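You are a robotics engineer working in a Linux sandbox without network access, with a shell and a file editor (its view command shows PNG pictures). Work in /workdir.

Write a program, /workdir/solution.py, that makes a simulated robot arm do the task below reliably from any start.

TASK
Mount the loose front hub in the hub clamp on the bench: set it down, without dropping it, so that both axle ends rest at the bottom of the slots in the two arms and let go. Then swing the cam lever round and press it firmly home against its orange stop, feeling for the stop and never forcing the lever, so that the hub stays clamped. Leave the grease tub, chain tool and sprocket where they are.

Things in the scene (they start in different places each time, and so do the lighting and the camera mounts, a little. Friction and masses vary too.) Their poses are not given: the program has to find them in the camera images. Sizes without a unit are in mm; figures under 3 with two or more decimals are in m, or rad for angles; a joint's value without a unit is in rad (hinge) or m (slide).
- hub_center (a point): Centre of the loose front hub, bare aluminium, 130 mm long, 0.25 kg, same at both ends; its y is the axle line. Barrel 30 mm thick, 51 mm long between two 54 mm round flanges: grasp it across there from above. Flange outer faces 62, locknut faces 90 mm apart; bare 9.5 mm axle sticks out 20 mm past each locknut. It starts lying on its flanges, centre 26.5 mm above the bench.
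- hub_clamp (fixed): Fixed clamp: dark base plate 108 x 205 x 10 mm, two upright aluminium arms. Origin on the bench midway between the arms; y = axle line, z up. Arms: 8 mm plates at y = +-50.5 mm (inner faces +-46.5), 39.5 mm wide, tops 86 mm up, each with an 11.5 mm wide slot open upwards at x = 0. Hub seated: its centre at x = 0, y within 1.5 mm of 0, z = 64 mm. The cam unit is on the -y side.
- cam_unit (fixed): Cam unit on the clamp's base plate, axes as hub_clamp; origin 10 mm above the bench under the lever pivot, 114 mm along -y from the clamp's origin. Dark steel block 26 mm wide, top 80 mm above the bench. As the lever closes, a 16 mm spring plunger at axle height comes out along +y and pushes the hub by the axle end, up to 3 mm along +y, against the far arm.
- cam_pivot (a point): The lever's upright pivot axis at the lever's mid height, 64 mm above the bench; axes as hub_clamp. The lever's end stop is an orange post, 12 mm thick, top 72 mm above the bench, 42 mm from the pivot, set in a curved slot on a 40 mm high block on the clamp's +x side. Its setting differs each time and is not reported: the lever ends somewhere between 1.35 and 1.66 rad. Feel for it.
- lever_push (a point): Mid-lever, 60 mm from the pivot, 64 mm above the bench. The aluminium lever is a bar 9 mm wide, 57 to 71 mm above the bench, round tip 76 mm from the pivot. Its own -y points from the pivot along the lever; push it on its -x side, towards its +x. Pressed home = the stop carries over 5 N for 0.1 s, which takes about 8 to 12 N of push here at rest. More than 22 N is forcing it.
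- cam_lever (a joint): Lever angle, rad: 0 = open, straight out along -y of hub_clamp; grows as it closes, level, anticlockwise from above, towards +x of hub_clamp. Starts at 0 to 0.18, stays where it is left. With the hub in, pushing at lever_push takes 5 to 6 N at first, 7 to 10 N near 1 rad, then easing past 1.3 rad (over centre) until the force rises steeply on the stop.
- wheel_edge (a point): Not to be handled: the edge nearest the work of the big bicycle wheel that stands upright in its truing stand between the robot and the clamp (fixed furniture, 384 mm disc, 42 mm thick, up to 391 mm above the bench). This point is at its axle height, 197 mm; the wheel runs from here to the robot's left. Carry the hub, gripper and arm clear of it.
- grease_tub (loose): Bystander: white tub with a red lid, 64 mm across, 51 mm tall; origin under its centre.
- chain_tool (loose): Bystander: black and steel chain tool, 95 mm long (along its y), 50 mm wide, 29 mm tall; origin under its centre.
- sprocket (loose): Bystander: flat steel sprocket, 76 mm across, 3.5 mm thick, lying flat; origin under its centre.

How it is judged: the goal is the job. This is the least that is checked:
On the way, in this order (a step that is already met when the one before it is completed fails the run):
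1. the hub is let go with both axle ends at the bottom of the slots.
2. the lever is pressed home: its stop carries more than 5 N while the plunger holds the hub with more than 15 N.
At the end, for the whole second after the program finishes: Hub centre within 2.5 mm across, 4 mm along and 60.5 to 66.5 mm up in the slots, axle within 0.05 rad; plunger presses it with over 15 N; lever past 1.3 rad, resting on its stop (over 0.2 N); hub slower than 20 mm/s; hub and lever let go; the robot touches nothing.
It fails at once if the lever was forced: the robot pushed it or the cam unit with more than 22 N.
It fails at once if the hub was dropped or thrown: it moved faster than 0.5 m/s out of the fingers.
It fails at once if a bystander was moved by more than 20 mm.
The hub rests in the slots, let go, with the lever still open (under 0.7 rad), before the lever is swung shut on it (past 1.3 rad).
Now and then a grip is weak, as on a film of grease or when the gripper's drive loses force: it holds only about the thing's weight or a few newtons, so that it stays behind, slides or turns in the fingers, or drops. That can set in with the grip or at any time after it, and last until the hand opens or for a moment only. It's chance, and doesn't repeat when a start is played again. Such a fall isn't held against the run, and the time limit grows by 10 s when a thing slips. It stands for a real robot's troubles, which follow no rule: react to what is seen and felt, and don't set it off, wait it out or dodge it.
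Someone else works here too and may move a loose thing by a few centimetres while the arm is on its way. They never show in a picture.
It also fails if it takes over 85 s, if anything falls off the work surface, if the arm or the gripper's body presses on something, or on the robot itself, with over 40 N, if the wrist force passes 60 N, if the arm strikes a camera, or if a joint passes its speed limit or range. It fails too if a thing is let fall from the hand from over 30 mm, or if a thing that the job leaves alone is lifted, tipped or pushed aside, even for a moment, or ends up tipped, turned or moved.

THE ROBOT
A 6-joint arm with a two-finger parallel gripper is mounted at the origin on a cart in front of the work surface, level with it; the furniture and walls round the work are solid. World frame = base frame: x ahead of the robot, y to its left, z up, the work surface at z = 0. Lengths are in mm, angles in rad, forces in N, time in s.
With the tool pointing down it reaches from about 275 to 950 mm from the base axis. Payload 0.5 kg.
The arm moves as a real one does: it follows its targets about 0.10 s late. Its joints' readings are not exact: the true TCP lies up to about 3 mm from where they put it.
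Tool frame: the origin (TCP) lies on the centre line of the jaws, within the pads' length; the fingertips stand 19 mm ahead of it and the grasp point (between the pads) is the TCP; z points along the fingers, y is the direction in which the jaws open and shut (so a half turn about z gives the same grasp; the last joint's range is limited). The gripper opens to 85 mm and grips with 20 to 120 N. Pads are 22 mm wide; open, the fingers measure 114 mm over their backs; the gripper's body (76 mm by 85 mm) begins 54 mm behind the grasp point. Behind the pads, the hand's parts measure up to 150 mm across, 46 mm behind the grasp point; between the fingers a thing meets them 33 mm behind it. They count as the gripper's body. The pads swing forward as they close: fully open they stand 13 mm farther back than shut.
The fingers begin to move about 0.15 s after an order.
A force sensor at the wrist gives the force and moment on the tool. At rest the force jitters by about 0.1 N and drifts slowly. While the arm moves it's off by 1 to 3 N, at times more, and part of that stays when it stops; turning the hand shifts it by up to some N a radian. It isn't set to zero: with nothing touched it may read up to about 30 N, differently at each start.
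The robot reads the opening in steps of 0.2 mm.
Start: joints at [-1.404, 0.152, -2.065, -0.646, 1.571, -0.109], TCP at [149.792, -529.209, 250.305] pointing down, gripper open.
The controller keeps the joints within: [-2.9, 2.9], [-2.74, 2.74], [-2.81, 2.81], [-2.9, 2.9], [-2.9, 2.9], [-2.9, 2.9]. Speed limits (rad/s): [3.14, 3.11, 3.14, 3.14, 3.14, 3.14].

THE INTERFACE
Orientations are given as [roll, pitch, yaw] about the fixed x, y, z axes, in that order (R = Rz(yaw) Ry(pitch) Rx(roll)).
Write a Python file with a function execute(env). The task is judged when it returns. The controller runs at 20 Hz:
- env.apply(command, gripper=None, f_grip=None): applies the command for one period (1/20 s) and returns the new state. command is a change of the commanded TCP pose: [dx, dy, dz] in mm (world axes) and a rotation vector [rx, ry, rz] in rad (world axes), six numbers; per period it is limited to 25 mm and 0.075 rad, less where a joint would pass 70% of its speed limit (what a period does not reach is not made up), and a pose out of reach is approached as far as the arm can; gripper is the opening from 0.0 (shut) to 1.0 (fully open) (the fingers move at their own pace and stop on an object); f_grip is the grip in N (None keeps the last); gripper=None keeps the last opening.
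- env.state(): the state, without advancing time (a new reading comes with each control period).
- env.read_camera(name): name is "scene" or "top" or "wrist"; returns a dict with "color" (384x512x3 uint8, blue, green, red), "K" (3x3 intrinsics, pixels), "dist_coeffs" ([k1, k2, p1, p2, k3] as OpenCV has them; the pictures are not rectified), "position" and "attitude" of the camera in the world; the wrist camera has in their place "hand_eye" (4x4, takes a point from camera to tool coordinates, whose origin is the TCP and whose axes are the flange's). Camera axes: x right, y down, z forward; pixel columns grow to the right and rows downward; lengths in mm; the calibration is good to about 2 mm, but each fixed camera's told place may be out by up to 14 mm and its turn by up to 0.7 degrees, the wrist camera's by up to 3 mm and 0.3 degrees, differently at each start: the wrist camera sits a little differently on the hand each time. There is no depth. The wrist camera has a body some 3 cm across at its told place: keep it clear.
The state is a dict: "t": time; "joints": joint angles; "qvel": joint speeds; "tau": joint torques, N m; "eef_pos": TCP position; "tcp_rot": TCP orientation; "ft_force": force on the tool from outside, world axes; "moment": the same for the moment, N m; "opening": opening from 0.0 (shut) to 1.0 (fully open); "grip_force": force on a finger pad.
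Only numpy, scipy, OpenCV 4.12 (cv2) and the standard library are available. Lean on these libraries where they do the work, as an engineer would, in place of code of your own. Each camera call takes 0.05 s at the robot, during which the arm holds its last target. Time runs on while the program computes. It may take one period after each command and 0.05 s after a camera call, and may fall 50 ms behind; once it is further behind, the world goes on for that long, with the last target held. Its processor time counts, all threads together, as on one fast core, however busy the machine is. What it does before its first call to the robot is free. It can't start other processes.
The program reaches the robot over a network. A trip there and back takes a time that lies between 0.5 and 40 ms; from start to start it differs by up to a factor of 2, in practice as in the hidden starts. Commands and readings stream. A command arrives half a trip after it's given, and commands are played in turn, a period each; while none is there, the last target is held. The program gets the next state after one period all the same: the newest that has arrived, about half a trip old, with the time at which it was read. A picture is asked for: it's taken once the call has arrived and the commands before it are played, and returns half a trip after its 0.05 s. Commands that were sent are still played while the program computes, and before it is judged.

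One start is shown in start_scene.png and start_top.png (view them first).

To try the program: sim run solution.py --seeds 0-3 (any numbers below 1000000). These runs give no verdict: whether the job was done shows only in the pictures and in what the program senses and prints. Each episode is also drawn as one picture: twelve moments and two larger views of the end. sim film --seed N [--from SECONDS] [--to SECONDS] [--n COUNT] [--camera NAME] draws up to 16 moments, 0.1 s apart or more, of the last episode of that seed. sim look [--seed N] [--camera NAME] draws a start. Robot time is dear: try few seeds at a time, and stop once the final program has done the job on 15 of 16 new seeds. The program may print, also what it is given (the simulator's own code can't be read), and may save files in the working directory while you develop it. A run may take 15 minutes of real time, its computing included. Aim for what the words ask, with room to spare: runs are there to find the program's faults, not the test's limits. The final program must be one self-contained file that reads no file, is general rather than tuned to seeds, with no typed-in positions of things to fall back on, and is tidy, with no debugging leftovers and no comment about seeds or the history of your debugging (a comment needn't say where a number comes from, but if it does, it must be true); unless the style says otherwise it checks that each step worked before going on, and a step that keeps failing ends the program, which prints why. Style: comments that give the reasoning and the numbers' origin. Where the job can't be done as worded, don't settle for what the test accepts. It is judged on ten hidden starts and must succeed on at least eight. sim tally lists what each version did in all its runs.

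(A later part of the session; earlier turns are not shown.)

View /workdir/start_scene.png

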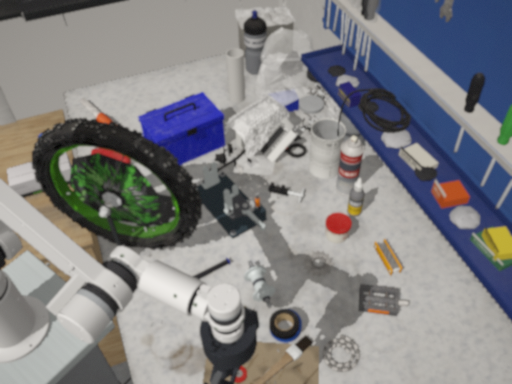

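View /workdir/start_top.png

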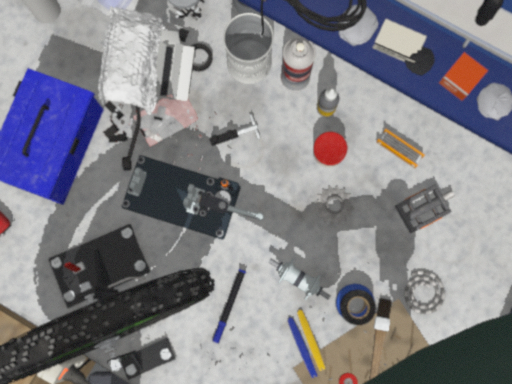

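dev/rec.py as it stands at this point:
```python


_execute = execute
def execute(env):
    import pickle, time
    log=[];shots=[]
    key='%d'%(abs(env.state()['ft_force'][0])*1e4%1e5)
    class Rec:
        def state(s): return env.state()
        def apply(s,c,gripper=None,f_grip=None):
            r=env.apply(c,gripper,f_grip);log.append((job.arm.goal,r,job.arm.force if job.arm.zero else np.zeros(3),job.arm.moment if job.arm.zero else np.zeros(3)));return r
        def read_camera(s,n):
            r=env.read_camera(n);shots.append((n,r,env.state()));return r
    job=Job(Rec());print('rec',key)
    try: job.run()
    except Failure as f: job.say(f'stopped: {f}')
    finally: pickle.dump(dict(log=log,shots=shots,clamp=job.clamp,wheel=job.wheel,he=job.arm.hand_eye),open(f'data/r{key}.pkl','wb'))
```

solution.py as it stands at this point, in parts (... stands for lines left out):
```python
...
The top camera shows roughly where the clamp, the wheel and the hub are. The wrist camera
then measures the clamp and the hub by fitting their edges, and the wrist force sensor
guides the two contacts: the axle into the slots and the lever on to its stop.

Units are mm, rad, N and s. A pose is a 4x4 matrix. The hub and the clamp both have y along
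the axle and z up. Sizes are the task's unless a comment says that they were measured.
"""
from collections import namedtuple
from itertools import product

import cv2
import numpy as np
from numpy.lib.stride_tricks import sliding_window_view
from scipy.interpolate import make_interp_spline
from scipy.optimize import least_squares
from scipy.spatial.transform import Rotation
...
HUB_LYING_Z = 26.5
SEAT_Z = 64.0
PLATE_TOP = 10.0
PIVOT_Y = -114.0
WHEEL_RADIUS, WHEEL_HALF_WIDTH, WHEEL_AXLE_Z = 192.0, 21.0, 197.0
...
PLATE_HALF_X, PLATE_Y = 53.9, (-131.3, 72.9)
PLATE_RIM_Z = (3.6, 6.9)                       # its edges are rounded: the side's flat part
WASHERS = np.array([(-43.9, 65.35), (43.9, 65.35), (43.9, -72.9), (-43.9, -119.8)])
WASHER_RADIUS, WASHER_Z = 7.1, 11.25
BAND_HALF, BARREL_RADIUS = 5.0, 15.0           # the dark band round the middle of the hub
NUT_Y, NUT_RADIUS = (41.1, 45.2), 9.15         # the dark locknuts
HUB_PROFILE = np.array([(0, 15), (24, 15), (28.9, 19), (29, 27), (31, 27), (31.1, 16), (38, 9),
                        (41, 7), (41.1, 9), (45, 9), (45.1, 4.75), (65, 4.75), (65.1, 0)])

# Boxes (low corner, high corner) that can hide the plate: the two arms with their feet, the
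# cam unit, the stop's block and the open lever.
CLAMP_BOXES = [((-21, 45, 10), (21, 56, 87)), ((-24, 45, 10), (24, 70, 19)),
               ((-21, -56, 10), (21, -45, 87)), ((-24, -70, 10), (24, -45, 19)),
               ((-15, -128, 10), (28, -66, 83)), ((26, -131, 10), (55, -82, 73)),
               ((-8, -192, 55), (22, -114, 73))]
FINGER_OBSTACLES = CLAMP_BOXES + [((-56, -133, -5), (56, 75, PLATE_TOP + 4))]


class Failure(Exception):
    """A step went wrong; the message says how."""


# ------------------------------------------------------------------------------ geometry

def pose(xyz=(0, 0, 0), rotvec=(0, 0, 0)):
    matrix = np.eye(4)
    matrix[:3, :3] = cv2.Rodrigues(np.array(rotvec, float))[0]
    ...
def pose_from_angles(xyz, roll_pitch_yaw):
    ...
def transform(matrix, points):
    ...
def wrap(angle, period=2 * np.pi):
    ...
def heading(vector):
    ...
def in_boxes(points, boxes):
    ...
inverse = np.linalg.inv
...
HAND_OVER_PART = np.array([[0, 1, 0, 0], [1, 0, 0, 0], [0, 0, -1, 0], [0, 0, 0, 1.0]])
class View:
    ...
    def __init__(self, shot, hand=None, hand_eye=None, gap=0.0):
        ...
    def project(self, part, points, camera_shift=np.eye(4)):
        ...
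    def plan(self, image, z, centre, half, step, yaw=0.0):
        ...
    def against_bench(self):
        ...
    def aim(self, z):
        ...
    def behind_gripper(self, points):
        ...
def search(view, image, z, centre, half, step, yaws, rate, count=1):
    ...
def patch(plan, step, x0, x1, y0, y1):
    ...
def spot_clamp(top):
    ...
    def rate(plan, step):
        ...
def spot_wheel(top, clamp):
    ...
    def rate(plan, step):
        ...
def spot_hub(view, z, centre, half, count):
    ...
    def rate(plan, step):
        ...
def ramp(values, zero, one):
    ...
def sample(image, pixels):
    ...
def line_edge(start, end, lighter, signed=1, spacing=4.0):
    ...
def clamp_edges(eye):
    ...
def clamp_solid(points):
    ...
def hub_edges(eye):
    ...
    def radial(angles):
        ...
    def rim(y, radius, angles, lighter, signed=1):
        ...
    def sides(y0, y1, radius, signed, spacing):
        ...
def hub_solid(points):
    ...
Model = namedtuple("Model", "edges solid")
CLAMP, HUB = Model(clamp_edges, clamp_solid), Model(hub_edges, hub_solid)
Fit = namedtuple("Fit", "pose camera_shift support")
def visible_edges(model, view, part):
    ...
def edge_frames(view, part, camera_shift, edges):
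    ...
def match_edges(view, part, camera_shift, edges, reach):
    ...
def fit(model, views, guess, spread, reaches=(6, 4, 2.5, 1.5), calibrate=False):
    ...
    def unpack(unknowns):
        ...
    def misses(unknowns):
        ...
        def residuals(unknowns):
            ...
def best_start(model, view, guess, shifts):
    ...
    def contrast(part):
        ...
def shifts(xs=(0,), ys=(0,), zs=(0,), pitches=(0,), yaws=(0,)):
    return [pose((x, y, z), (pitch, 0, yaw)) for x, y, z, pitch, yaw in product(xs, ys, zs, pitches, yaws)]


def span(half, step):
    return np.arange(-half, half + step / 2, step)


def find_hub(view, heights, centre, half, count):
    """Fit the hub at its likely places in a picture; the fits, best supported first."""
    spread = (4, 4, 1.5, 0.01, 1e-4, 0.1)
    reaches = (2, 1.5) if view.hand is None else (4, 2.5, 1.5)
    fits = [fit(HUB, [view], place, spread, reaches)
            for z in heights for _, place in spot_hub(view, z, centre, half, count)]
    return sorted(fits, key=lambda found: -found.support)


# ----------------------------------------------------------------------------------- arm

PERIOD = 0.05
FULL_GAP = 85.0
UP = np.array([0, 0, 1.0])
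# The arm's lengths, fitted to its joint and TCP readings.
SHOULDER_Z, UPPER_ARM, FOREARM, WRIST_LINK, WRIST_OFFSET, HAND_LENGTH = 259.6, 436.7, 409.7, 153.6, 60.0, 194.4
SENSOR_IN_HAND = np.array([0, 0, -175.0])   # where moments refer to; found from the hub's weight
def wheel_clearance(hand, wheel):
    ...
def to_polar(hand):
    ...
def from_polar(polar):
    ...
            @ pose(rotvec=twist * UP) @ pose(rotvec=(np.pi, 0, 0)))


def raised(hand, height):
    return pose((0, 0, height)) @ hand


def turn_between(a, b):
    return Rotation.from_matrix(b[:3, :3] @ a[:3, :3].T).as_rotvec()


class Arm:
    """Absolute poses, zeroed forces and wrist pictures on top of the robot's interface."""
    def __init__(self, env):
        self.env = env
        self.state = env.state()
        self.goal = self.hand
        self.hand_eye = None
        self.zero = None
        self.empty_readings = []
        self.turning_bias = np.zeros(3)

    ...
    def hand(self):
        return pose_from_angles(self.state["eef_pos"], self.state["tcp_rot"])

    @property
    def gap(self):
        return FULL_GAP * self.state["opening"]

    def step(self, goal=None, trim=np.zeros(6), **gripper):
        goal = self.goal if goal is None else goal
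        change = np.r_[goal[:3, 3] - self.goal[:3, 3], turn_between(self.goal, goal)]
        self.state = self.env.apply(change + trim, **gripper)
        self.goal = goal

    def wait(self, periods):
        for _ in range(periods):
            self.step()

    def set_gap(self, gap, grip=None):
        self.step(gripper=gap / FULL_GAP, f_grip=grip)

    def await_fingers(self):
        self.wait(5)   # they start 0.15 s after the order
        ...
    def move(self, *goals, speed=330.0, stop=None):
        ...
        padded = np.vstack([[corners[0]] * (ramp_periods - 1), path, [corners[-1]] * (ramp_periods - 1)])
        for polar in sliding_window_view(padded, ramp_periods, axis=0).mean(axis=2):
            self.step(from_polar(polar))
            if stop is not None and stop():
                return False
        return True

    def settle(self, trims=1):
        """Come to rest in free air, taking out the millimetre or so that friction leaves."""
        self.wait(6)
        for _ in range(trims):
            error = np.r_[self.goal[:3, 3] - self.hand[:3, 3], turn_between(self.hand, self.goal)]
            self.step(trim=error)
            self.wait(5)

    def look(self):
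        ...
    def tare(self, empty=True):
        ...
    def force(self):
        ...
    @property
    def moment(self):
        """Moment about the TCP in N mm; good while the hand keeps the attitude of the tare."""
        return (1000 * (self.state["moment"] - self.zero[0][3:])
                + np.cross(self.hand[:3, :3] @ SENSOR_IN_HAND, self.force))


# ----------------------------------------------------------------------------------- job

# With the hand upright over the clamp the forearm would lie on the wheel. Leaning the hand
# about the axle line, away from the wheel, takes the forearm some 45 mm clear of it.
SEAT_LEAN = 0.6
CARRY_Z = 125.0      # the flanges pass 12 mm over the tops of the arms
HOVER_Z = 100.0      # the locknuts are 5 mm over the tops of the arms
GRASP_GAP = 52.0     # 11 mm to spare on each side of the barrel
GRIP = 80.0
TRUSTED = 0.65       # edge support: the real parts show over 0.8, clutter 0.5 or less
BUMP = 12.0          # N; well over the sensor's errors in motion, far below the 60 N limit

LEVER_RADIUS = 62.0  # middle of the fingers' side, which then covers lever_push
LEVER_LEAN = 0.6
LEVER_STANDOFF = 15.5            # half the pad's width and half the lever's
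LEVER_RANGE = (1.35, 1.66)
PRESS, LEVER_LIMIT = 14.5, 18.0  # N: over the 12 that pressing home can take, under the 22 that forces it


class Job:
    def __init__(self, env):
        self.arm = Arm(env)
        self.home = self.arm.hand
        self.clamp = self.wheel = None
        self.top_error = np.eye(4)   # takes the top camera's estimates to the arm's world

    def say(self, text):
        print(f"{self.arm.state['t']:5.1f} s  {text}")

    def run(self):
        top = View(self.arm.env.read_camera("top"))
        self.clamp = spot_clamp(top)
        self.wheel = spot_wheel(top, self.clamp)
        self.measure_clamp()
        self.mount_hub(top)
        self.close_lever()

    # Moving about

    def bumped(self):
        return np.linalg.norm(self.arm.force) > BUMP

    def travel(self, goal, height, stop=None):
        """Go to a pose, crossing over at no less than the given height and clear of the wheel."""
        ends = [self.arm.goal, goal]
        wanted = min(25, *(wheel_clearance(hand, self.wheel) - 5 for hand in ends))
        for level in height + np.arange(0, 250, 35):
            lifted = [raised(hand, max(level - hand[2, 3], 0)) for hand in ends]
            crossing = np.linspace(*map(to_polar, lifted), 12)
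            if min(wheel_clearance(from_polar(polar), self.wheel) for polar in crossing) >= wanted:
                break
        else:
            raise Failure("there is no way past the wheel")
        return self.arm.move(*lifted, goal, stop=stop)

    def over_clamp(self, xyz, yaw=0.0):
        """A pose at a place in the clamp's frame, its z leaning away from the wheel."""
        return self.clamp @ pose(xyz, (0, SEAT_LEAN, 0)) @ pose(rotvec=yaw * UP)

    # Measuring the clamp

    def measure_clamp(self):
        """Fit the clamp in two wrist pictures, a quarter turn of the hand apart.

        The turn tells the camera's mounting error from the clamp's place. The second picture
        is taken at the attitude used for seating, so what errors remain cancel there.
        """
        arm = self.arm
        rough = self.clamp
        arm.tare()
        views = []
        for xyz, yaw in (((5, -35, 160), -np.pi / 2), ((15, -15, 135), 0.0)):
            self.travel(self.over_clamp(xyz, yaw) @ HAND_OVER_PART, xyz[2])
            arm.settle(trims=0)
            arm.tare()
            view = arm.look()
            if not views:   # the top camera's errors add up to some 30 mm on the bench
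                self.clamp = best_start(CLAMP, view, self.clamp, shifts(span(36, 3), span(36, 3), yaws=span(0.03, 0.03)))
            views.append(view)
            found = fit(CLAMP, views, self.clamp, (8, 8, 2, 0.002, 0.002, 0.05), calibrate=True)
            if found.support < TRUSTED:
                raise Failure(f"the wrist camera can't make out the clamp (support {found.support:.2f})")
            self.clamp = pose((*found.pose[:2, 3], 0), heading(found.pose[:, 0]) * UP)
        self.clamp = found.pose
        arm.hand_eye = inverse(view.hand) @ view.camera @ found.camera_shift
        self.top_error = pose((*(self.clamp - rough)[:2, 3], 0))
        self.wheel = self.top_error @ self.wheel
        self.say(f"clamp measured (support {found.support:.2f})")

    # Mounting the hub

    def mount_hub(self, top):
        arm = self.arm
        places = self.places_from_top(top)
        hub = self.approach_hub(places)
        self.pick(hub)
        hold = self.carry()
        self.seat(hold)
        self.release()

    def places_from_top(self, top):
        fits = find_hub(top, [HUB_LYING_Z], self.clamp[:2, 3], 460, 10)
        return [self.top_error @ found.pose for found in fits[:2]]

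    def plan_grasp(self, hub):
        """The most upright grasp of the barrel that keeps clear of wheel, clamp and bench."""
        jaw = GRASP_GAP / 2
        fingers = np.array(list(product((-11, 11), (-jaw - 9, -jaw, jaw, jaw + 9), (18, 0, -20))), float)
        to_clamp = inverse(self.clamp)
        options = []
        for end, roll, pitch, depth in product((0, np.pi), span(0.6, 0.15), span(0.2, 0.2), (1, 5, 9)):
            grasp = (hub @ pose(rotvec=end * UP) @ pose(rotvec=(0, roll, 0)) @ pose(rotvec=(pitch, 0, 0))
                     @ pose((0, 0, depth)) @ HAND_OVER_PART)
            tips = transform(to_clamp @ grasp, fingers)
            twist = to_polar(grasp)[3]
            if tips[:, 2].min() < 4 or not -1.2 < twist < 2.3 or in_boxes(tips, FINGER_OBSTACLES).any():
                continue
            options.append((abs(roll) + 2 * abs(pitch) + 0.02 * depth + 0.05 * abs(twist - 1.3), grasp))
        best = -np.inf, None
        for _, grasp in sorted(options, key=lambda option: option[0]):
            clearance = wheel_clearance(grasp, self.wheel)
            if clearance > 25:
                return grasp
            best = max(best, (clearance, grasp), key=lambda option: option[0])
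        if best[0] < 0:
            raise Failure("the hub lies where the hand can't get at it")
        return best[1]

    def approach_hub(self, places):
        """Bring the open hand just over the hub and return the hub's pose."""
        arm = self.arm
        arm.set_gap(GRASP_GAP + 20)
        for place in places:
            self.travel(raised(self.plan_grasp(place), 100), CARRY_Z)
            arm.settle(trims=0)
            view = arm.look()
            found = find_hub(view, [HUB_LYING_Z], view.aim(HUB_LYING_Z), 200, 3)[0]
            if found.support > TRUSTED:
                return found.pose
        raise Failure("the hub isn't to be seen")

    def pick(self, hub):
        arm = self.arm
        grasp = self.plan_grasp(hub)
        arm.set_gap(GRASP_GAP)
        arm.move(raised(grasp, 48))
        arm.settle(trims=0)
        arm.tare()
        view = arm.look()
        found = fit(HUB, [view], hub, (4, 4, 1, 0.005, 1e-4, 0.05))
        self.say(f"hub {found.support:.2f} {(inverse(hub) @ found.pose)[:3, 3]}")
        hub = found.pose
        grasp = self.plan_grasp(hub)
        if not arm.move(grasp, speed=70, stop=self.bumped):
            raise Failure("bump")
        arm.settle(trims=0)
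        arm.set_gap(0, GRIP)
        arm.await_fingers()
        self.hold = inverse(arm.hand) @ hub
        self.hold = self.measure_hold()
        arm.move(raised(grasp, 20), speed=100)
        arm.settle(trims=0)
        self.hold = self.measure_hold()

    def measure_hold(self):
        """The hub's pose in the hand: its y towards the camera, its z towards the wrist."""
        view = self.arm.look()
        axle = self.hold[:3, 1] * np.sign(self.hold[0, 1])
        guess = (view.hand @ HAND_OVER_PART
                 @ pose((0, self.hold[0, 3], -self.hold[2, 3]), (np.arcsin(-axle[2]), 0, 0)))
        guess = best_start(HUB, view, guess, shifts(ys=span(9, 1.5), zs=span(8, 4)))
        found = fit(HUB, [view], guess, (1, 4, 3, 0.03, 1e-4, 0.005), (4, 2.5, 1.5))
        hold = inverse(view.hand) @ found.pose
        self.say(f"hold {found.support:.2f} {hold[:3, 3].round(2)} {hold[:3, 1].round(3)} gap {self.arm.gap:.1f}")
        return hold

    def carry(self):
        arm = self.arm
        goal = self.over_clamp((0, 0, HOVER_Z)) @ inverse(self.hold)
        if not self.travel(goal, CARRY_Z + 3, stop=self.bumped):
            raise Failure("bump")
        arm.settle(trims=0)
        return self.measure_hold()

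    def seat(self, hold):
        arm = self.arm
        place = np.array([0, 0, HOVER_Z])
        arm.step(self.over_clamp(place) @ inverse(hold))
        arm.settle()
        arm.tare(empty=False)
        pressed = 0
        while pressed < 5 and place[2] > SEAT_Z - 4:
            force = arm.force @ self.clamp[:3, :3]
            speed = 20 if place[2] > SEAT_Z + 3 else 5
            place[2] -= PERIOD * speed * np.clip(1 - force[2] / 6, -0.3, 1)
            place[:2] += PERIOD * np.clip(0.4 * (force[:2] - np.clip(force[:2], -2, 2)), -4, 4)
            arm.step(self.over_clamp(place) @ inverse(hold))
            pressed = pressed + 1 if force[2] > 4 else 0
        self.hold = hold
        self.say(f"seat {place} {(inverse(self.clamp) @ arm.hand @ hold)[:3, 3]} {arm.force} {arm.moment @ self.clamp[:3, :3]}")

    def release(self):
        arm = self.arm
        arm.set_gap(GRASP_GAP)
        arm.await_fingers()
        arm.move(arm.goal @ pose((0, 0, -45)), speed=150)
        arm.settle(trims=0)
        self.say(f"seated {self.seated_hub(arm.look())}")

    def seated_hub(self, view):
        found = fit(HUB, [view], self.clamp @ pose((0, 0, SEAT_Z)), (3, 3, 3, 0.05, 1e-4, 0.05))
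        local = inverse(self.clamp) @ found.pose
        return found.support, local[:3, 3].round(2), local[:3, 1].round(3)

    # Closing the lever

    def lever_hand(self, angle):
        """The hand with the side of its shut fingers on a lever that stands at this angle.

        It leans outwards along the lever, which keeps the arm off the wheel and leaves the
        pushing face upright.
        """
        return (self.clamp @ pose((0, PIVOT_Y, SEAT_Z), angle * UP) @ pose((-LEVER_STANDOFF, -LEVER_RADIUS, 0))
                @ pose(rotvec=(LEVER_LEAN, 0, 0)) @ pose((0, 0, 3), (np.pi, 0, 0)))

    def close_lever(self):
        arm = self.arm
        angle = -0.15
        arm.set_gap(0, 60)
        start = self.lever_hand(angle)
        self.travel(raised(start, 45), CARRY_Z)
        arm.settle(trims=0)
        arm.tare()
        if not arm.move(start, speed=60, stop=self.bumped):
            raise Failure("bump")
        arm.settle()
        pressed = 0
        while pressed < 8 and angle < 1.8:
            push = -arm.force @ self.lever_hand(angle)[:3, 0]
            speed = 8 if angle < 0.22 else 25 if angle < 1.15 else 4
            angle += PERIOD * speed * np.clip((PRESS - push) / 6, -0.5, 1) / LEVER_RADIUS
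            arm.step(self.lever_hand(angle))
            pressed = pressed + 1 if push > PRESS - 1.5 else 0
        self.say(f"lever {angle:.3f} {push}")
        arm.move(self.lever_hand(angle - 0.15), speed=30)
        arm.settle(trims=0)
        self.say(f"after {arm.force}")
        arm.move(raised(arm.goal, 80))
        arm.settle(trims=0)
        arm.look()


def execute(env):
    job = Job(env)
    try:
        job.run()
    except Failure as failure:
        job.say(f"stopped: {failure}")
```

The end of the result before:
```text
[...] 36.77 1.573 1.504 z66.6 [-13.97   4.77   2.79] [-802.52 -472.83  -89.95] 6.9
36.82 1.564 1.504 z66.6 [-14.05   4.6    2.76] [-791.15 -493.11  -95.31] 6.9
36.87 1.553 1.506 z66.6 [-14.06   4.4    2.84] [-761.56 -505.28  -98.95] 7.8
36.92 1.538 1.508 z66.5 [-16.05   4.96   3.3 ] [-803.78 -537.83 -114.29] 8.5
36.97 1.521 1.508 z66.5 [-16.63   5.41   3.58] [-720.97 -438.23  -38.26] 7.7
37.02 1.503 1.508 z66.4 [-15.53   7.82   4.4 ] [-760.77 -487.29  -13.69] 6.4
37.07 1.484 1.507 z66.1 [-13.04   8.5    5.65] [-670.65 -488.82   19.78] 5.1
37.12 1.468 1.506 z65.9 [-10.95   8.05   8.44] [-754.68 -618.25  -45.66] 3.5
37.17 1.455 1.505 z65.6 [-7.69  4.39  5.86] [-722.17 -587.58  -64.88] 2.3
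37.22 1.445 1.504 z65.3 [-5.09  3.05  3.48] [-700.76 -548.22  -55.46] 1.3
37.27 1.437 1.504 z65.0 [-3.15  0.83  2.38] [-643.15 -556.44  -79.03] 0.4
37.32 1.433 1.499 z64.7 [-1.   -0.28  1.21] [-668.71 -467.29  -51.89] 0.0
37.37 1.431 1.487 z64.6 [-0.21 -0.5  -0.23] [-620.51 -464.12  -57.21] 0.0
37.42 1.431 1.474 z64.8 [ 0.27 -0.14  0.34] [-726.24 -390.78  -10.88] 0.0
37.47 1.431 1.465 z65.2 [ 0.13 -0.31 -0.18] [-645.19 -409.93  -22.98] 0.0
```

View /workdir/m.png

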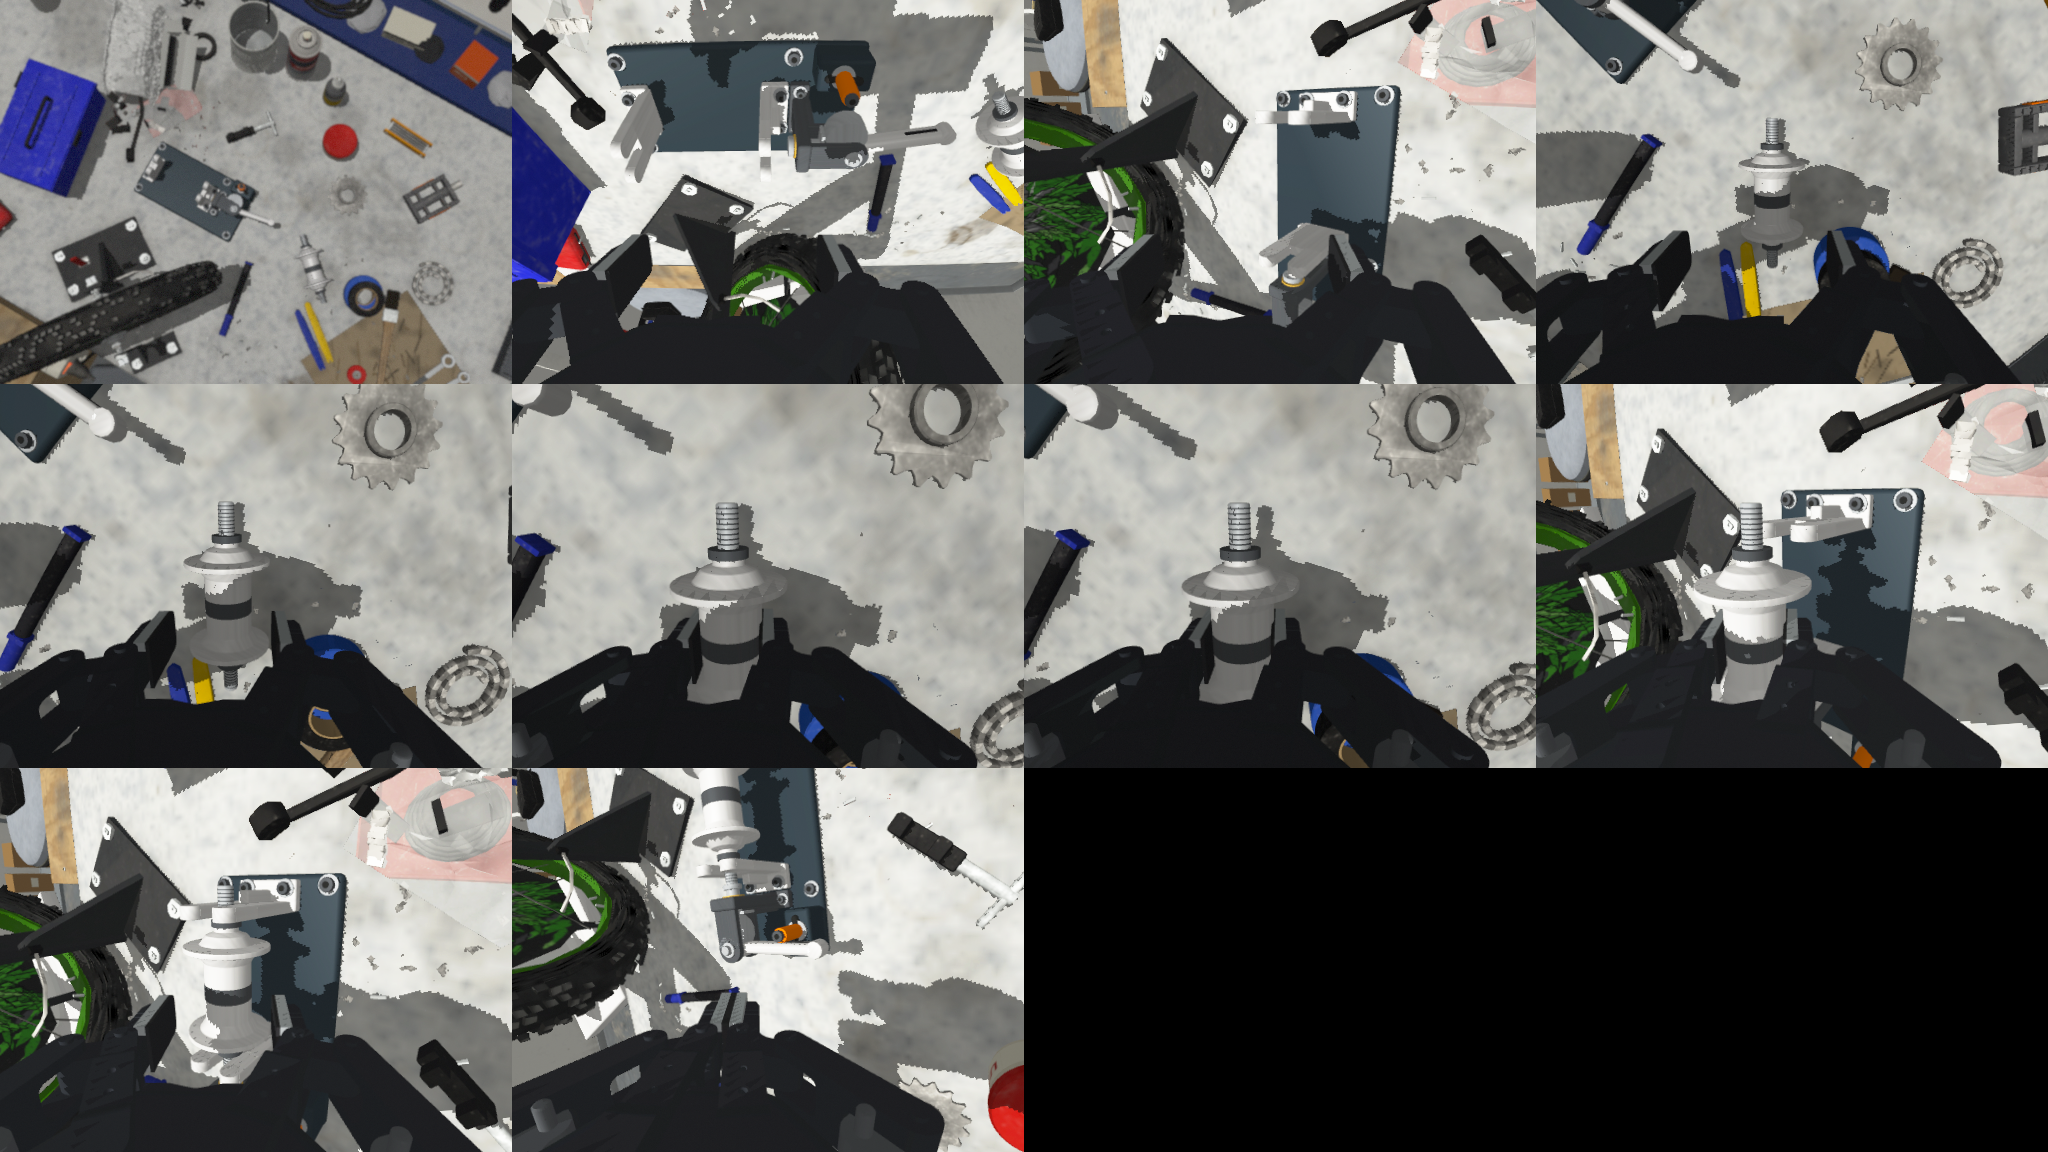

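```bash
cd /workdir; python3 - <<'E'
s=open('dev/tail.py').read()
a=s.index('def find_hub');b=s.index('# ----------------------------------------------------------------------------------- arm')
s=s[:a]+'''def find_hub(view, centre, half):
    """The hub's pose in a picture, or None. Its edges tell it from the look-alikes."""
    wrist = view.hand is not None
    reaches = (4, 2.5, 1.5) if wrist else (2, 1.5)

    def lying():
        for _, place in spot_hub(view, HUB_LYING_Z, centre, half, 4 if wrist else 16):
            yield fit(HUB, [view], place, (4, 4, 3, 0.03, 1e-4, 0.1), reaches)

    def propped():
        # After a fall it may rest on the clamp or on clutter, higher up and tilted.
        tilts = shifts(span(3, 3), span(6, 2), span(10, 10), span(0.6, 0.15))
        for z in (40, 65, 95):
            for _, place in spot_hub(view, z, centre, half, 2):
                yield fit(HUB, [view], best_start(HUB, view, place, tilts), (6, 6, 12, 0.2, 1e-4, 0.1), reaches)

    best = max(lying(), key=lambda found: found.support)
    if wrist and best.support < 0.8:
        best = max(best, *propped(), key=lambda found: found.support)
    return best.pose if best.support > TRUSTED else None


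def distance(a, b):
    """How far the worse end of the hub's axle lies from where it was."""
    ends = [(0, 65, 0), (0, -65, 0)]
    before, after = transform(a, ends), transform(b, ends)
    return min(np.linalg.norm(before - after[::order], axis=1).max() for order in (1, -1))


'''+s[b:]
a=s.index('    def settle(');b=s.index('    def look(')
s=s[:a]+'''    def settle(self):
        """Come to rest in free air and make up any motion that the controller cut short."""
        self.wait(6)
        error = np.r_[self.goal[:3, 3] - self.hand[:3, 3], turn_between(self.hand, self.goal)]
        if np.linalg.norm(error[:3]) > 3 or np.linalg.norm(error[3:]) > 0.015:
            self.wait(4)   # it may only be late
            error = np.r_[self.goal[:3, 3] - self.hand[:3, 3], turn_between(self.hand, self.goal)]
            for _ in range(4):
                self.step(trim=error / 4)
            self.wait(6)

'''+s[b:]
s=s.replace('''        self.state = self.env.apply(change + trim, **gripper)
        self.goal = goal
''','''        self.state = self.env.apply(change + trim, **gripper)
        self.goal = goal
''')
s=s.replace('''    def step(self, goal=None, trim=np.zeros(6), **gripper):
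''','''    def step(self, goal=None, trim=np.zeros(6), **gripper):
        """One control period. trim shifts the arm without changing the goal it is held to."""
''')
s=s[:s.index('# ----------------------------------------------------------------------------------- job')]+'''# ----------------------------------------------------------------------------------- job

# With the hand upright over the clamp the forearm would lie on the wheel. Leaning the hand
# about the axle line, away from the wheel, takes the forearm over 30 mm clear of it.
SEAT_LEAN = 0.6
CARRY_Z = 128.0      # the flanges pass 15 mm over the tops of the arms
HOVER_Z = 100.0      # the locknuts are 5 mm over the tops of the arms
GRASP_GAP = 52.0     # 11 mm to spare on each side of the barrel
BARREL_GAP = (25.0, 33.0)   # the 30 mm barrel reads about 28, as the pads give
GRIP = 80.0
BUMP = 12.0          # N: well over the sensor's errors in motion, far below the 60 N limit
ATTEMPTS = 4

LEVER_RADIUS = 62.0    # to the middle of the fingers' side, which then covers lever_push
LEVER_LEAN = 0.6
LEVER_STANDOFF = 15.5  # half the pad's width and half the lever's
STOP_RANGE = (1.35, 1.66)
# Pressing home takes up to 12 N and 22 N is forcing it: aim between, and give up short of 22.
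HOME_PUSH, AIM_PUSH, MAX_PUSH = 12.5, 14.5, 18.0


class Job:
    def __init__(self, env):
        self.arm = Arm(env)
        self.home = self.arm.hand
        self.clamp = self.wheel = None
        self.top_error = np.eye(4)   # takes the top camera's estimates to the arm's world
        self.grasp = None            # where the hub was picked up; None while the hand is empty
        self.hold = None             # the held hub's pose relative to hand @ HAND_OVER_PART

    def say(self, text):
        print(f"{self.arm.state['t']:5.1f} s  {text}")

    def run(self):
        top = View(self.arm.env.read_camera("top"))
        self.clamp = spot_clamp(top)
        self.wheel = spot_wheel(top, self.clamp)
        self.measure_clamp()
        self.mount_hub(self.hub_from_top(top))
        self.close_lever()
        self.travel(self.clamp_vantage(), CARRY_Z)
        if not self.sees_hub_seated():
            raise Failure("the lever is home but the hub is no longer seen in the slots")
        self.say("done: the hub is clamped")

    # Moving about

    def bumped(self):
        return np.linalg.norm(self.arm.force) > BUMP

    def dropped(self):
        return self.grasp is not None and self.arm.gap < BARREL_GAP[0] - 3

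    def move(self, *goals, speed=330.0):
        """A move in free air: a knock or losing the hub ends it."""
        # The zero holds through turns of the hand only once it has been taken at a few attitudes.
        feeling = len(self.arm.empty_readings) >= 3
        if self.arm.move(*goals, speed=speed, stop=lambda: self.dropped() or (feeling and self.bumped())):
            self.arm.settle()
        elif self.dropped():
            raise Setback("the hub slipped out of the fingers")
        else:
            self.arm.back_up()
            raise Setback("the hand met something on its way")

    def travel(self, goal, height):
        """Go to a pose, crossing over at no less than the given height and clear of the wheel."""
        ends = [self.arm.goal, goal]
        wanted = min(25, *(wheel_clearance(hand, self.wheel) - 5 for hand in ends))
        for level in height + np.arange(0, 250, 35):
            lifted = [raised(hand, max(level - hand[2, 3], 0)) for hand in ends]
            crossing = np.linspace(*map(to_polar, lifted), 12)
            if min(wheel_clearance(from_polar(polar), self.wheel) for polar in crossing) >= wanted:
                return self.move(*lifted, goal)
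        raise Failure("there is no way past the wheel")

    def over_clamp(self, xyz, yaw=0.0):
        """A pose at a place in the clamp's frame, its z leaning away from the wheel."""
        return self.clamp @ pose(xyz, (0, SEAT_LEAN, 0)) @ pose(rotvec=yaw * UP)

    def clamp_vantage(self, crosswise=False):
        """A hand pose that shows the clamp: lengthwise as when seating, or all of it crosswise."""
        place = self.over_clamp((5, -35, 160), -np.pi / 2) if crosswise else self.over_clamp((15, -15, 135))
        return place @ HAND_OVER_PART

    # Measuring the clamp

    def measure_clamp(self):
        """Fit the clamp in two wrist pictures, a quarter turn of the hand apart.

        The turn tells the camera's mounting error from the clamp's place. The second picture
        is taken at the attitude used for seating, so what errors remain cancel there.
        """
        arm = self.arm
        rough = self.clamp
        arm.tare()
        views = []
        for crosswise in (True, False):
            self.travel(self.clamp_vantage(crosswise), CARRY_Z)
            arm.tare()
            view = arm.look()
            if not views:   # the top camera's 14 mm and 0.7 degrees add up to 32 mm on the bench
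                starts = shifts(span(39, 3), span(39, 3), yaws=span(0.03, 0.03))
                self.clamp = best_start(CLAMP, view, self.clamp, starts)
            views.append(view)
            found = fit(CLAMP, views, self.clamp, (8, 8, 2, 0.002, 0.002, 0.05), calibrate=True)
            if found.support < TRUSTED:
                raise Failure(f"the wrist camera can't make out the clamp (support {found.support:.2f})")
            self.clamp = pose((*found.pose[:2, 3], 0), heading(found.pose[:, 0]) * UP)
        self.clamp = found.pose
        arm.hand_eye = inverse(view.hand) @ view.camera @ found.camera_shift
        self.top_error = pose((*(self.clamp - rough)[:2, 3], 0))
        self.wheel = self.top_error @ self.wheel
        self.say(f"clamp measured, edge support {found.support:.2f}")

    # Finding the hub

    def hub_from_top(self, top):
        hub = find_hub(top, self.clamp[:2, 3], 480)
        return None if hub is None else self.top_error @ hub

    def hub_from_wrist(self, half=200):
        view = self.arm.look()
        return find_hub(view, view.aim(HUB_LYING_Z), half)

    def hub_sightings(self, last_seen):
        """Places to try, looking farther afield each time; None where a look showed nothing."""
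        yield last_seen
        self.travel(raised(self.clamp_vantage(crosswise=True), 40), CARRY_Z)
        yield self.hub_from_wrist(300)
        # Swinging back towards the start shows more bench and takes the arm out of the top view.
        halfway = from_polar((to_polar(self.home) + to_polar(self.arm.goal)) / 2)
        for vantage in (halfway, self.home):
            self.travel(vantage, CARRY_Z)
            yield self.hub_from_wrist(300)
            yield self.hub_from_top(View(self.arm.env.read_camera("top")))

    def locate_hub(self, last_seen):
        """The hub's pose as the wrist camera has it from 100 mm short of a grasp."""
        self.arm.set_gap(GRASP_GAP + 20)   # wide, to keep the fingers out of the picture
        reason = "the hub isn't to be seen"
        for hub in self.hub_sightings(last_seen):
            if hub is None:
                continue
            grasp = self.plan_grasp(hub)
            if grasp is None:
                reason = "the hub lies where the hand can't get at it"
                continue
            self.travel(drawn_back(grasp, 100), CARRY_Z)
            hub = self.hub_from_wrist()
            if hub is not None:
                return hub
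        raise Failure(reason)

    def is_seated(self, hub):
        # Seated, the hub measures 1 to 2 mm under its nominal height in the clamp's fitted frame.
        local = inverse(self.clamp) @ hub
        offset = np.abs(local[:3, 3] - (0, 0, SEAT_Z - 1))
        return np.all(offset < (2.0, 3.0, 2.8)) and np.hypot(local[0, 1], local[2, 1]) < 0.04

    def sees_hub_seated(self):
        found = fit(HUB, [self.arm.look()], self.clamp @ pose((0, 0, SEAT_Z - 1)), (3, 3, 3, 0.03, 1e-4, 0.03))
        return found.support > TRUSTED_AT_CLAMP and self.is_seated(found.pose)

    # Mounting the hub

    def mount_hub(self, hub):
        for _ in range(ATTEMPTS):
            try:
                hub = self.locate_hub(hub)
                if not self.is_seated(hub):
                    self.pick(hub)
                    hub = None   # a fall from here on can end anywhere
                    self.carry()
                    self.seat()
                    self.let_go()
                    if not self.sees_hub_seated():
                        raise Setback("the hub isn't at the bottom of the slots after letting go")
                self.say("the hub rests in the slots")
                return
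            except Setback as setback:
                self.say(f"{setback}; starting over")
                hub = self.empty_hand(hub)
        raise Failure(f"the hub isn't in the slots after {ATTEMPTS} attempts")

    def plan_grasp(self, hub):
        """The most upright grasp of the barrel that keeps clear of wheel, clamp and bench."""
        jaw = GRASP_GAP / 2
        fingers = np.array(list(product((-11, 11), (-jaw - 9, -jaw, jaw, jaw + 9), (18, 0, -20))), float)
        axle = hub[:3, 1]
        hub = pose_from_angles(hub[:3, 3], (np.arcsin(axle[2]), 0, heading(axle) - np.pi / 2))
        to_clamp = inverse(self.clamp)
        options = []
        for end, roll, pitch, short in product((0, np.pi), span(0.6, 0.15), span(0.2, 0.2), (1, 5, 9)):
            grasp = (hub @ pose(rotvec=end * UP) @ pose(rotvec=(0, roll, 0)) @ pose(rotvec=(pitch, 0, 0))
                     @ pose((0, 0, short)) @ HAND_OVER_PART)
            tips = transform(to_clamp @ grasp, fingers)
            twist = to_polar(grasp)[3]   # kept well inside the last joint's range
            if tips[:, 2].min() > 4 and -1.2 < twist < 2.3 and not in_boxes(tips, FINGER_OBSTACLES).any():
                lean = np.arccos(np.clip(-grasp[2, 2], -1, 1))
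                options.append((lean + abs(pitch) + 0.02 * short + 0.05 * abs(twist - 1.3), grasp))
        best, most = None, 0.0
        for _, grasp in sorted(options, key=lambda option: option[0]):
            clearance = wheel_clearance(grasp, self.wheel)
            if clearance > 25:
                return grasp
            if clearance > most:
                best, most = grasp, clearance
        return best

    def pick(self, hub):
        """Grasp the hub and test the grip with a short lift."""
        arm = self.arm
        arm.set_gap(GRASP_GAP)
        # Someone may move the hub, or it may still be rolling: go down only when two looks agree.
        for _ in range(5):
            grasp = self.plan_grasp(hub)
            if grasp is None:
                raise Failure("the hub lies where the hand can't get at it")
            ready = drawn_back(grasp, 50)   # the fingertips are just over the flanges
            self.travel(ready, ready[2, 3])
            arm.tare()
            found = fit(HUB, [arm.look()], hub, (4, 4, 3, 0.03, 1e-4, 0.05))
            before, hub = hub, found.pose if found.support > 0.8 else self.hub_from_wrist()
            if hub is None:
                raise Setback("the hub is no longer where it was")
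            if distance(before, hub) < 4:
                break
        else:
            raise Setback("the hub doesn't lie still")
        grasp[:3, 3] += (hub - before)[:3, 3]
        self.move(grasp, speed=70)
        found = fit(HUB, [arm.look()], hub, (4, 4, 3, 0.03, 1e-4, 0.05))
        if found.support < TRUSTED_AT_CLAMP or distance(hub, found.pose) > 7:
            raise Setback("the hub isn't between the fingers")
        arm.set_gap(0, GRIP)
        arm.await_fingers()
        self.grasp = grasp
        self.hold = HAND_OVER_PART @ inverse(arm.hand) @ found.pose
        self.measure_hold()
        first = self.hold
        self.move(raised(grasp, 20), speed=100)
        self.measure_hold()
        if distance(first, self.hold) > 2.5 or arm.state["grip_force"] < GRIP / 2:
            raise Setback("the grip is weak")
        self.say("hub picked up")

    def measure_hold(self):
        """Measure how the hub sits in the fingers. The jaws fix it across them and in yaw."""
        if not BARREL_GAP[0] < self.arm.gap < BARREL_GAP[1]:
            raise Setback("the fingers aren't on the hub's barrel")
        view = self.arm.look()
        frame = view.hand @ HAND_OVER_PART
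        pitch = np.arcsin(self.hold[2, 1]) * np.sign(self.hold[1, 1])
        guess = frame @ pose((0, *self.hold[1:3, 3]), (pitch, 0, 0))
        near = shifts(ys=span(4.5, 1.5), zs=span(4, 4))
        far = shifts(ys=span(15, 1.5), zs=span(20, 4), pitches=span(0.6, 0.15))
        best = None
        for starts in (near, far):
            found = fit(HUB, [view], best_start(HUB, view, guess, starts), (1, 4, 4, 0.06, 1e-4, 0.005), (4, 2.5, 1.5))
            best = found if best is None or found.support > best.support else best
            if best.support > 0.75:
                break
        if best.support < TRUSTED_AT_CLAMP:
            raise Setback("the hub can't be made out in the fingers")
        self.hold = inverse(frame) @ best.pose
        # Beyond this it is near the pads' tips, or the hand would have to lean into the clamp.
        if self.hold[2, 3] < -15 or abs(self.hold[1, 3]) > 10 or abs(self.hold[2, 1]) > 0.33:
            raise Setback("the hub has slid or turned in the fingers")

    def hand_for(self, place):
        """The hand pose that has the held hub level, centred on a place in the clamp's frame."""
        return self.over_clamp(place) @ inverse(self.hold) @ HAND_OVER_PART

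    def carry(self):
        goal = self.hand_for((0, 0, CARRY_Z))
        self.travel(goal, goal[2, 3])
        self.measure_hold()

    def seat(self):
        """Lower the axle into the slots until it rests on their bottoms."""
        arm = self.arm
        along = 0.0
        for _ in range(3):
            self.move(self.hand_for((0, along, HOVER_Z)), speed=120)
            arm.tare(empty=False)
            self.measure_hold()
            self.lower(np.array([0, along, HOVER_Z]))
            moment = arm.moment @ self.clamp[:3, 0]
            # The camera has the last word: a hub that slid in the fingers isn't where the hand says.
            self.measure_hold()
            if self.is_seated(arm.hand @ HAND_OVER_PART @ self.hold):
                return
            # A locknut on an arm's top holds up that end, which the moment about x shows.
            along -= 1.2 * np.sign(moment)
            self.say("the hub stopped short of the slots' bottoms; lifting it to try again")
            self.move(raised(arm.goal, max(HOVER_Z - arm.goal[2, 3], 5)), speed=60)
        raise Setback("the axle won't go into the slots")

    def lower(self, place):
        """Go down until the clamp bears the hub, giving way to side forces from the slots."""
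        arm = self.arm
        axes = self.clamp[:3, :3]
        borne = 0
        for _ in range(int(7 / PERIOD)):
            force = arm.force @ axes
            side = force[:2] - np.clip(force[:2], -2, 2)   # under 2 N may be the sensor's error
            # The arm is stiff downwards, some 10 N/mm, so the last part is taken slowly.
            speed = 20 if place[2] > SEAT_Z + 3 else 5
            place[2] -= PERIOD * speed * np.clip(1 - force[2] / 6, -0.3, 1)
            place[:2] += PERIOD * np.clip(0.4 * side, -4, 4)
            # Joint friction bends the path; once under way, steer that out while nothing touches.
            drift = (arm.goal - arm.hand)[:2, 3] * (not side.any() and place[2] < HOVER_Z - 5)
            arm.step(self.hand_for(place), trim=np.r_[0.12 * drift, np.zeros(4)])
            if self.dropped():
                raise Setback("the hub slipped out of the fingers")
            borne = borne + 1 if force[2] > 4 else 0
            if borne >= 5 or place[2] < SEAT_Z - 5:
                return

    def let_go(self):
        arm = self.arm
        arm.set_gap(GRASP_GAP)
        arm.await_fingers()
        self.grasp = None
        arm.tare()
        self.move(drawn_back(arm.goal, 50), speed=150)

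    def empty_hand(self, hub):
        """After a setback, get the hand empty and clear. Returns where the hub may be."""
        arm = self.arm
        if self.grasp is not None and not self.dropped():
            # Never open in mid air: set it down where it came from, feeling for the touch.
            grasp = self.grasp
            try:
                if np.linalg.norm((arm.goal - grasp)[:2, 3]) > 5:
                    self.travel(raised(grasp, 70), CARRY_Z + 30)
                arm.move(grasp, speed=40, stop=lambda: arm.force[2] > 9)
                hub = grasp @ HAND_OVER_PART
            except Setback:
                if not self.dropped():
                    raise
        self.grasp = None
        arm.wait(4)
        arm.set_gap(GRASP_GAP)
        arm.await_fingers()
        arm.move(drawn_back(arm.goal, 60), speed=150)
        arm.settle()
        arm.tare()
        seen = self.hub_from_wrist()
        return hub if seen is None else seen

    # Closing the lever

    def lever_hand(self, angle):
        """The hand with the side of its shut fingers on a lever that stands at this angle.

        It leans outwards along the lever, which keeps the arm off the wheel and leaves the
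        pushing face upright.
        """
        return (self.clamp @ pose((0, PIVOT_Y, SEAT_Z), angle * UP) @ pose((-LEVER_STANDOFF, -LEVER_RADIUS, 0))
                @ pose(rotvec=(LEVER_LEAN, 0, 0)) @ pose((0, 0, 3), (np.pi, 0, 0)))

    def lever_angle(self):
        """The angle of a lever that the fingers touch, from where the hand actually is."""
        now, at_zero = (transform(inverse(self.clamp), hand[:3, 3]) - (0, PIVOT_Y, 0)
                        for hand in (self.arm.hand, self.lever_hand(0)))
        return wrap(heading(now) - heading(at_zero))

    def close_lever(self):
        arm = self.arm
        angle = -0.15   # 9 mm short of a fully open lever
        arm.set_gap(0, 60)
        self.travel(raised(self.lever_hand(angle), 45), CARRY_Z)
        self.move(self.lever_hand(angle), speed=60)
        for _ in range(3):
            arm.tare()
            angle, push = self.push_lever(angle)
            reached = self.lever_angle()
            # Unload straight back and slowly: turning the hand while it presses raises the force.
            forward = self.lever_hand(angle)[:3, 0]
            arm.move(pose(-4 * forward) @ arm.goal, speed=8)
            arm.move(pose(-7 * forward) @ arm.goal, speed=20)
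            arm.wait(6)
            # What is left now is the sensor's drift, or a lever that has sprung back on the fingers.
            push -= -arm.force @ forward
            angle -= 11 / LEVER_RADIUS
            at_stop = STOP_RANGE[0] - 0.07 < reached < STOP_RANGE[1] + 0.1
            if at_stop and push > HOME_PUSH:
                self.say(f"lever pressed home at {reached:.2f} rad with {push:.1f} N")
                return
            self.say(f"lever at {reached:.2f} rad with {push:.1f} N: not home")
            self.move(self.lever_hand(angle), speed=20)
        self.move(raised(arm.goal, 80))
        raise Failure("the lever won't go home")

    def push_lever(self, angle):
        """Swing the lever until it stands still under the aimed-for push.

        The hand slows as the push nears that force, which the cam alone (10 N at most) never
        reaches. Returns the angle commanded last and the push at rest.
        """
        arm = self.arm
        pushes, angles = [], []
        window = 8   # 0.4 s, four times what pressing home needs
        while angle < STOP_RANGE[1] + 0.25 and len(pushes) < 25 / PERIOD:
            pushes.append(-arm.force @ self.lever_hand(angle)[:3, 0])
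            angles.append(self.lever_angle())
            load = np.linalg.norm(arm.force)
            still = len(angles) > window and angles[-1] - angles[-window] < 0.004
            if load > MAX_PUSH or (still and min(pushes[-window:]) > AIM_PUSH - 1.2):
                break
            # mm/s: gently on to the lever, briskly round, and slowly wherever the stop can be.
            speed = 12 if angle < 0.22 else 25 if angle < STOP_RANGE[0] - 0.12 else 6
            spare = min(AIM_PUSH - pushes[-1], MAX_PUSH - 1.5 - load)
            angle += PERIOD * speed * np.clip(spare / 6, -0.5, 1) / LEVER_RADIUS
            arm.step(self.lever_hand(angle))
            if still and min(pushes[-window:]) > HOME_PUSH and spare < 0.3:
                break   # friction along the lever has used up the room for more
        return angle, np.mean(pushes[-4:])


def execute(env):
    job = Job(env)
    try:
        job.run()
    except Failure as failure:
        job.say(f"stopped: {failure}")
'''
s=s.replace('''def turn_between(''','''def drawn_back(hand, length):
    return hand @ pose((0, 0, -length))


def turn_between(''')
s=s.replace('''        self.hand_eye = None
''','''        self.trail = deque(maxlen=8)   # the last 0.4 s of goals
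        self.hand_eye = None
''').replace('''**gripper)
        self.goal = goal
''','''**gripper)
        self.goal = goal
        self.trail.append(goal)

    def back_up(self):
        """Retrace the last few periods, to come off something that was met."""
        for goal in list(self.trail)[::-1]:
            self.step(goal)
        self.wait(6)
''')
open('dev/tail.py','w').write(s)
s=open('dev/head.py').read()
s=s.replace("import namedtuple","import deque, namedtuple")
s=s.replace('''class Failure(Exception):
    """A step went wrong; the message says how."""
''','''# Edge support (see fit): the real parts show 0.8 or more, clutter 0.5 or less. Where the hub is
# expected anyway less will do, as the dark plate or the fingers behind it hide some edges.
TRUSTED, TRUSTED_AT_CLAMP = 0.65, 0.55


class Failure(Exception):
    """A step went wrong; the message says how."""


class Setback(Failure):
    """A failure in handling the hub that a fresh attempt may overcome."""
''').replace("PLATE_TOP + 4))]\n\n\n","PLATE_TOP + 4))]\n\n").replace("TRUSTED_AT_CLAMP","PLAUSIBLE")
open('dev/head.py','w').write(s)
s=open('dev/tail.py').read().replace("TRUSTED_AT_CLAMP","PLAUSIBLE");open('dev/tail.py','w').write(s)
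s=open('dev/rec.py').read()
s=s.replace("    job=Job(Rec())","""    global fit
    _fit=getattr(fit,'orig',fit)
    def fit(model,views,*a,**k):
        r=_fit(model,views,*a,**k)
        if r.support>0.5:
            T=inverse(job.clamp)@r.pose;H=HAND_OVER_PART@inverse(views[-1].hand)@r.pose if views[-1].hand is not None else T
            fits.append('%.1f %s %.2f clampframe %s %s hand %s %s'%(job.arm.state['t'],'hub' if model is HUB else 'clamp',r.support,T[:3,3].round(2),T[:3,1].round(3),H[:3,3].round(2),H[:3,1].round(3)))
        return r
    fit.orig=_fit;fits=[];np.set_printoptions(suppress=True)
    job=Job(Rec())""").replace("dict(log=log,","dict(fits=fits,log=log,")
open('dev/rec.py','w').write(s)
E
cat > dev/build.sh <<'E'
cd /workdir; cat dev/head.py dev/tail.py > solution.py; cat solution.py dev/rec.py > dev/run.py
E
sh dev/build.sh; sim run dev/run.py --seeds 1-4
```

```text
seed 1: ran (46.93 s, 2.64 s of it while the program computed)
  peaks (forces smoothed over 0.04 s; joint_speed as a share of its limit): {'wrist_N': 43.37, 'joint_speed': 0.39}
  printed:
    rec 9017
      5.8 s  clamp measured, edge support 0.89
     13.8 s  the grip is weak; starting over
     22.0 s  hub picked up
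     29.9 s  the hub rests in the slots
     44.2 s  lever pressed home at 1.50 rad with 13.8 N
     45.5 s  done: the hub is clamped
seed 2: ran (44.37 s, 3.52 s of it while the program computed)
  peaks (forces smoothed over 0.04 s; joint_speed as a share of its limit): {'wrist_N': 14.03, 'joint_speed': 0.39}; upsets: ['hub was moved 19 mm at 1.9 s']
  printed:
    rec 2416
      5.7 s  clamp measured, edge support 0.91
     18.4 s  hub picked up
     26.4 s  the hub rests in the slots
     41.6 s  lever pressed home at 1.43 rad with 14.1 N
     43.0 s  done: the hub is clamped
seed 3: ran (40.01 s, 2.08 s of it while the program computed)
  peaks (forces smoothed over 0.04 s; joint_speed as a share of its limit): {'wrist_N': 16.16, 'joint_speed': 0.38}; upsets: ['hub was moved 25 mm at 1.6 s']
  printed:
    rec 29136
      6.0 s  clamp measured, edge support 0.97
     13.9 s  hub picked up
     22.2 s  the hub rests in the slots
     37.2 s  lever pressed home at 1.56 rad with 14.4 N
     38.6 s  done: the hub is clamped
seed 4: ran (40.23 s, 1.94 s of it while the program computed)
  peaks (forces smoothed over 0.04 s; joint_speed as a share of its limit): {'wrist_N': 13.97, 'joint_speed': 0.38}
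  printed:
    rec 72851
      5.8 s  clamp measured, edge support 0.97
     12.8 s  hub picked up
     20.7 s  the hub rests in the slots
     37.6 s  lever pressed home at 1.60 rad with 13.9 N
     38.9 s  done: the hub is clamped
seed 1 drawn, picture: /workdir/pics/film_8_1.png
seed 2 drawn, picture: /workdir/pics/film_8_2.png
seed 3 drawn, picture: /workdir/pics/film_8_3.png
seed 4 drawn, picture: /workdir/pics/film_8_4.png
4 run
```

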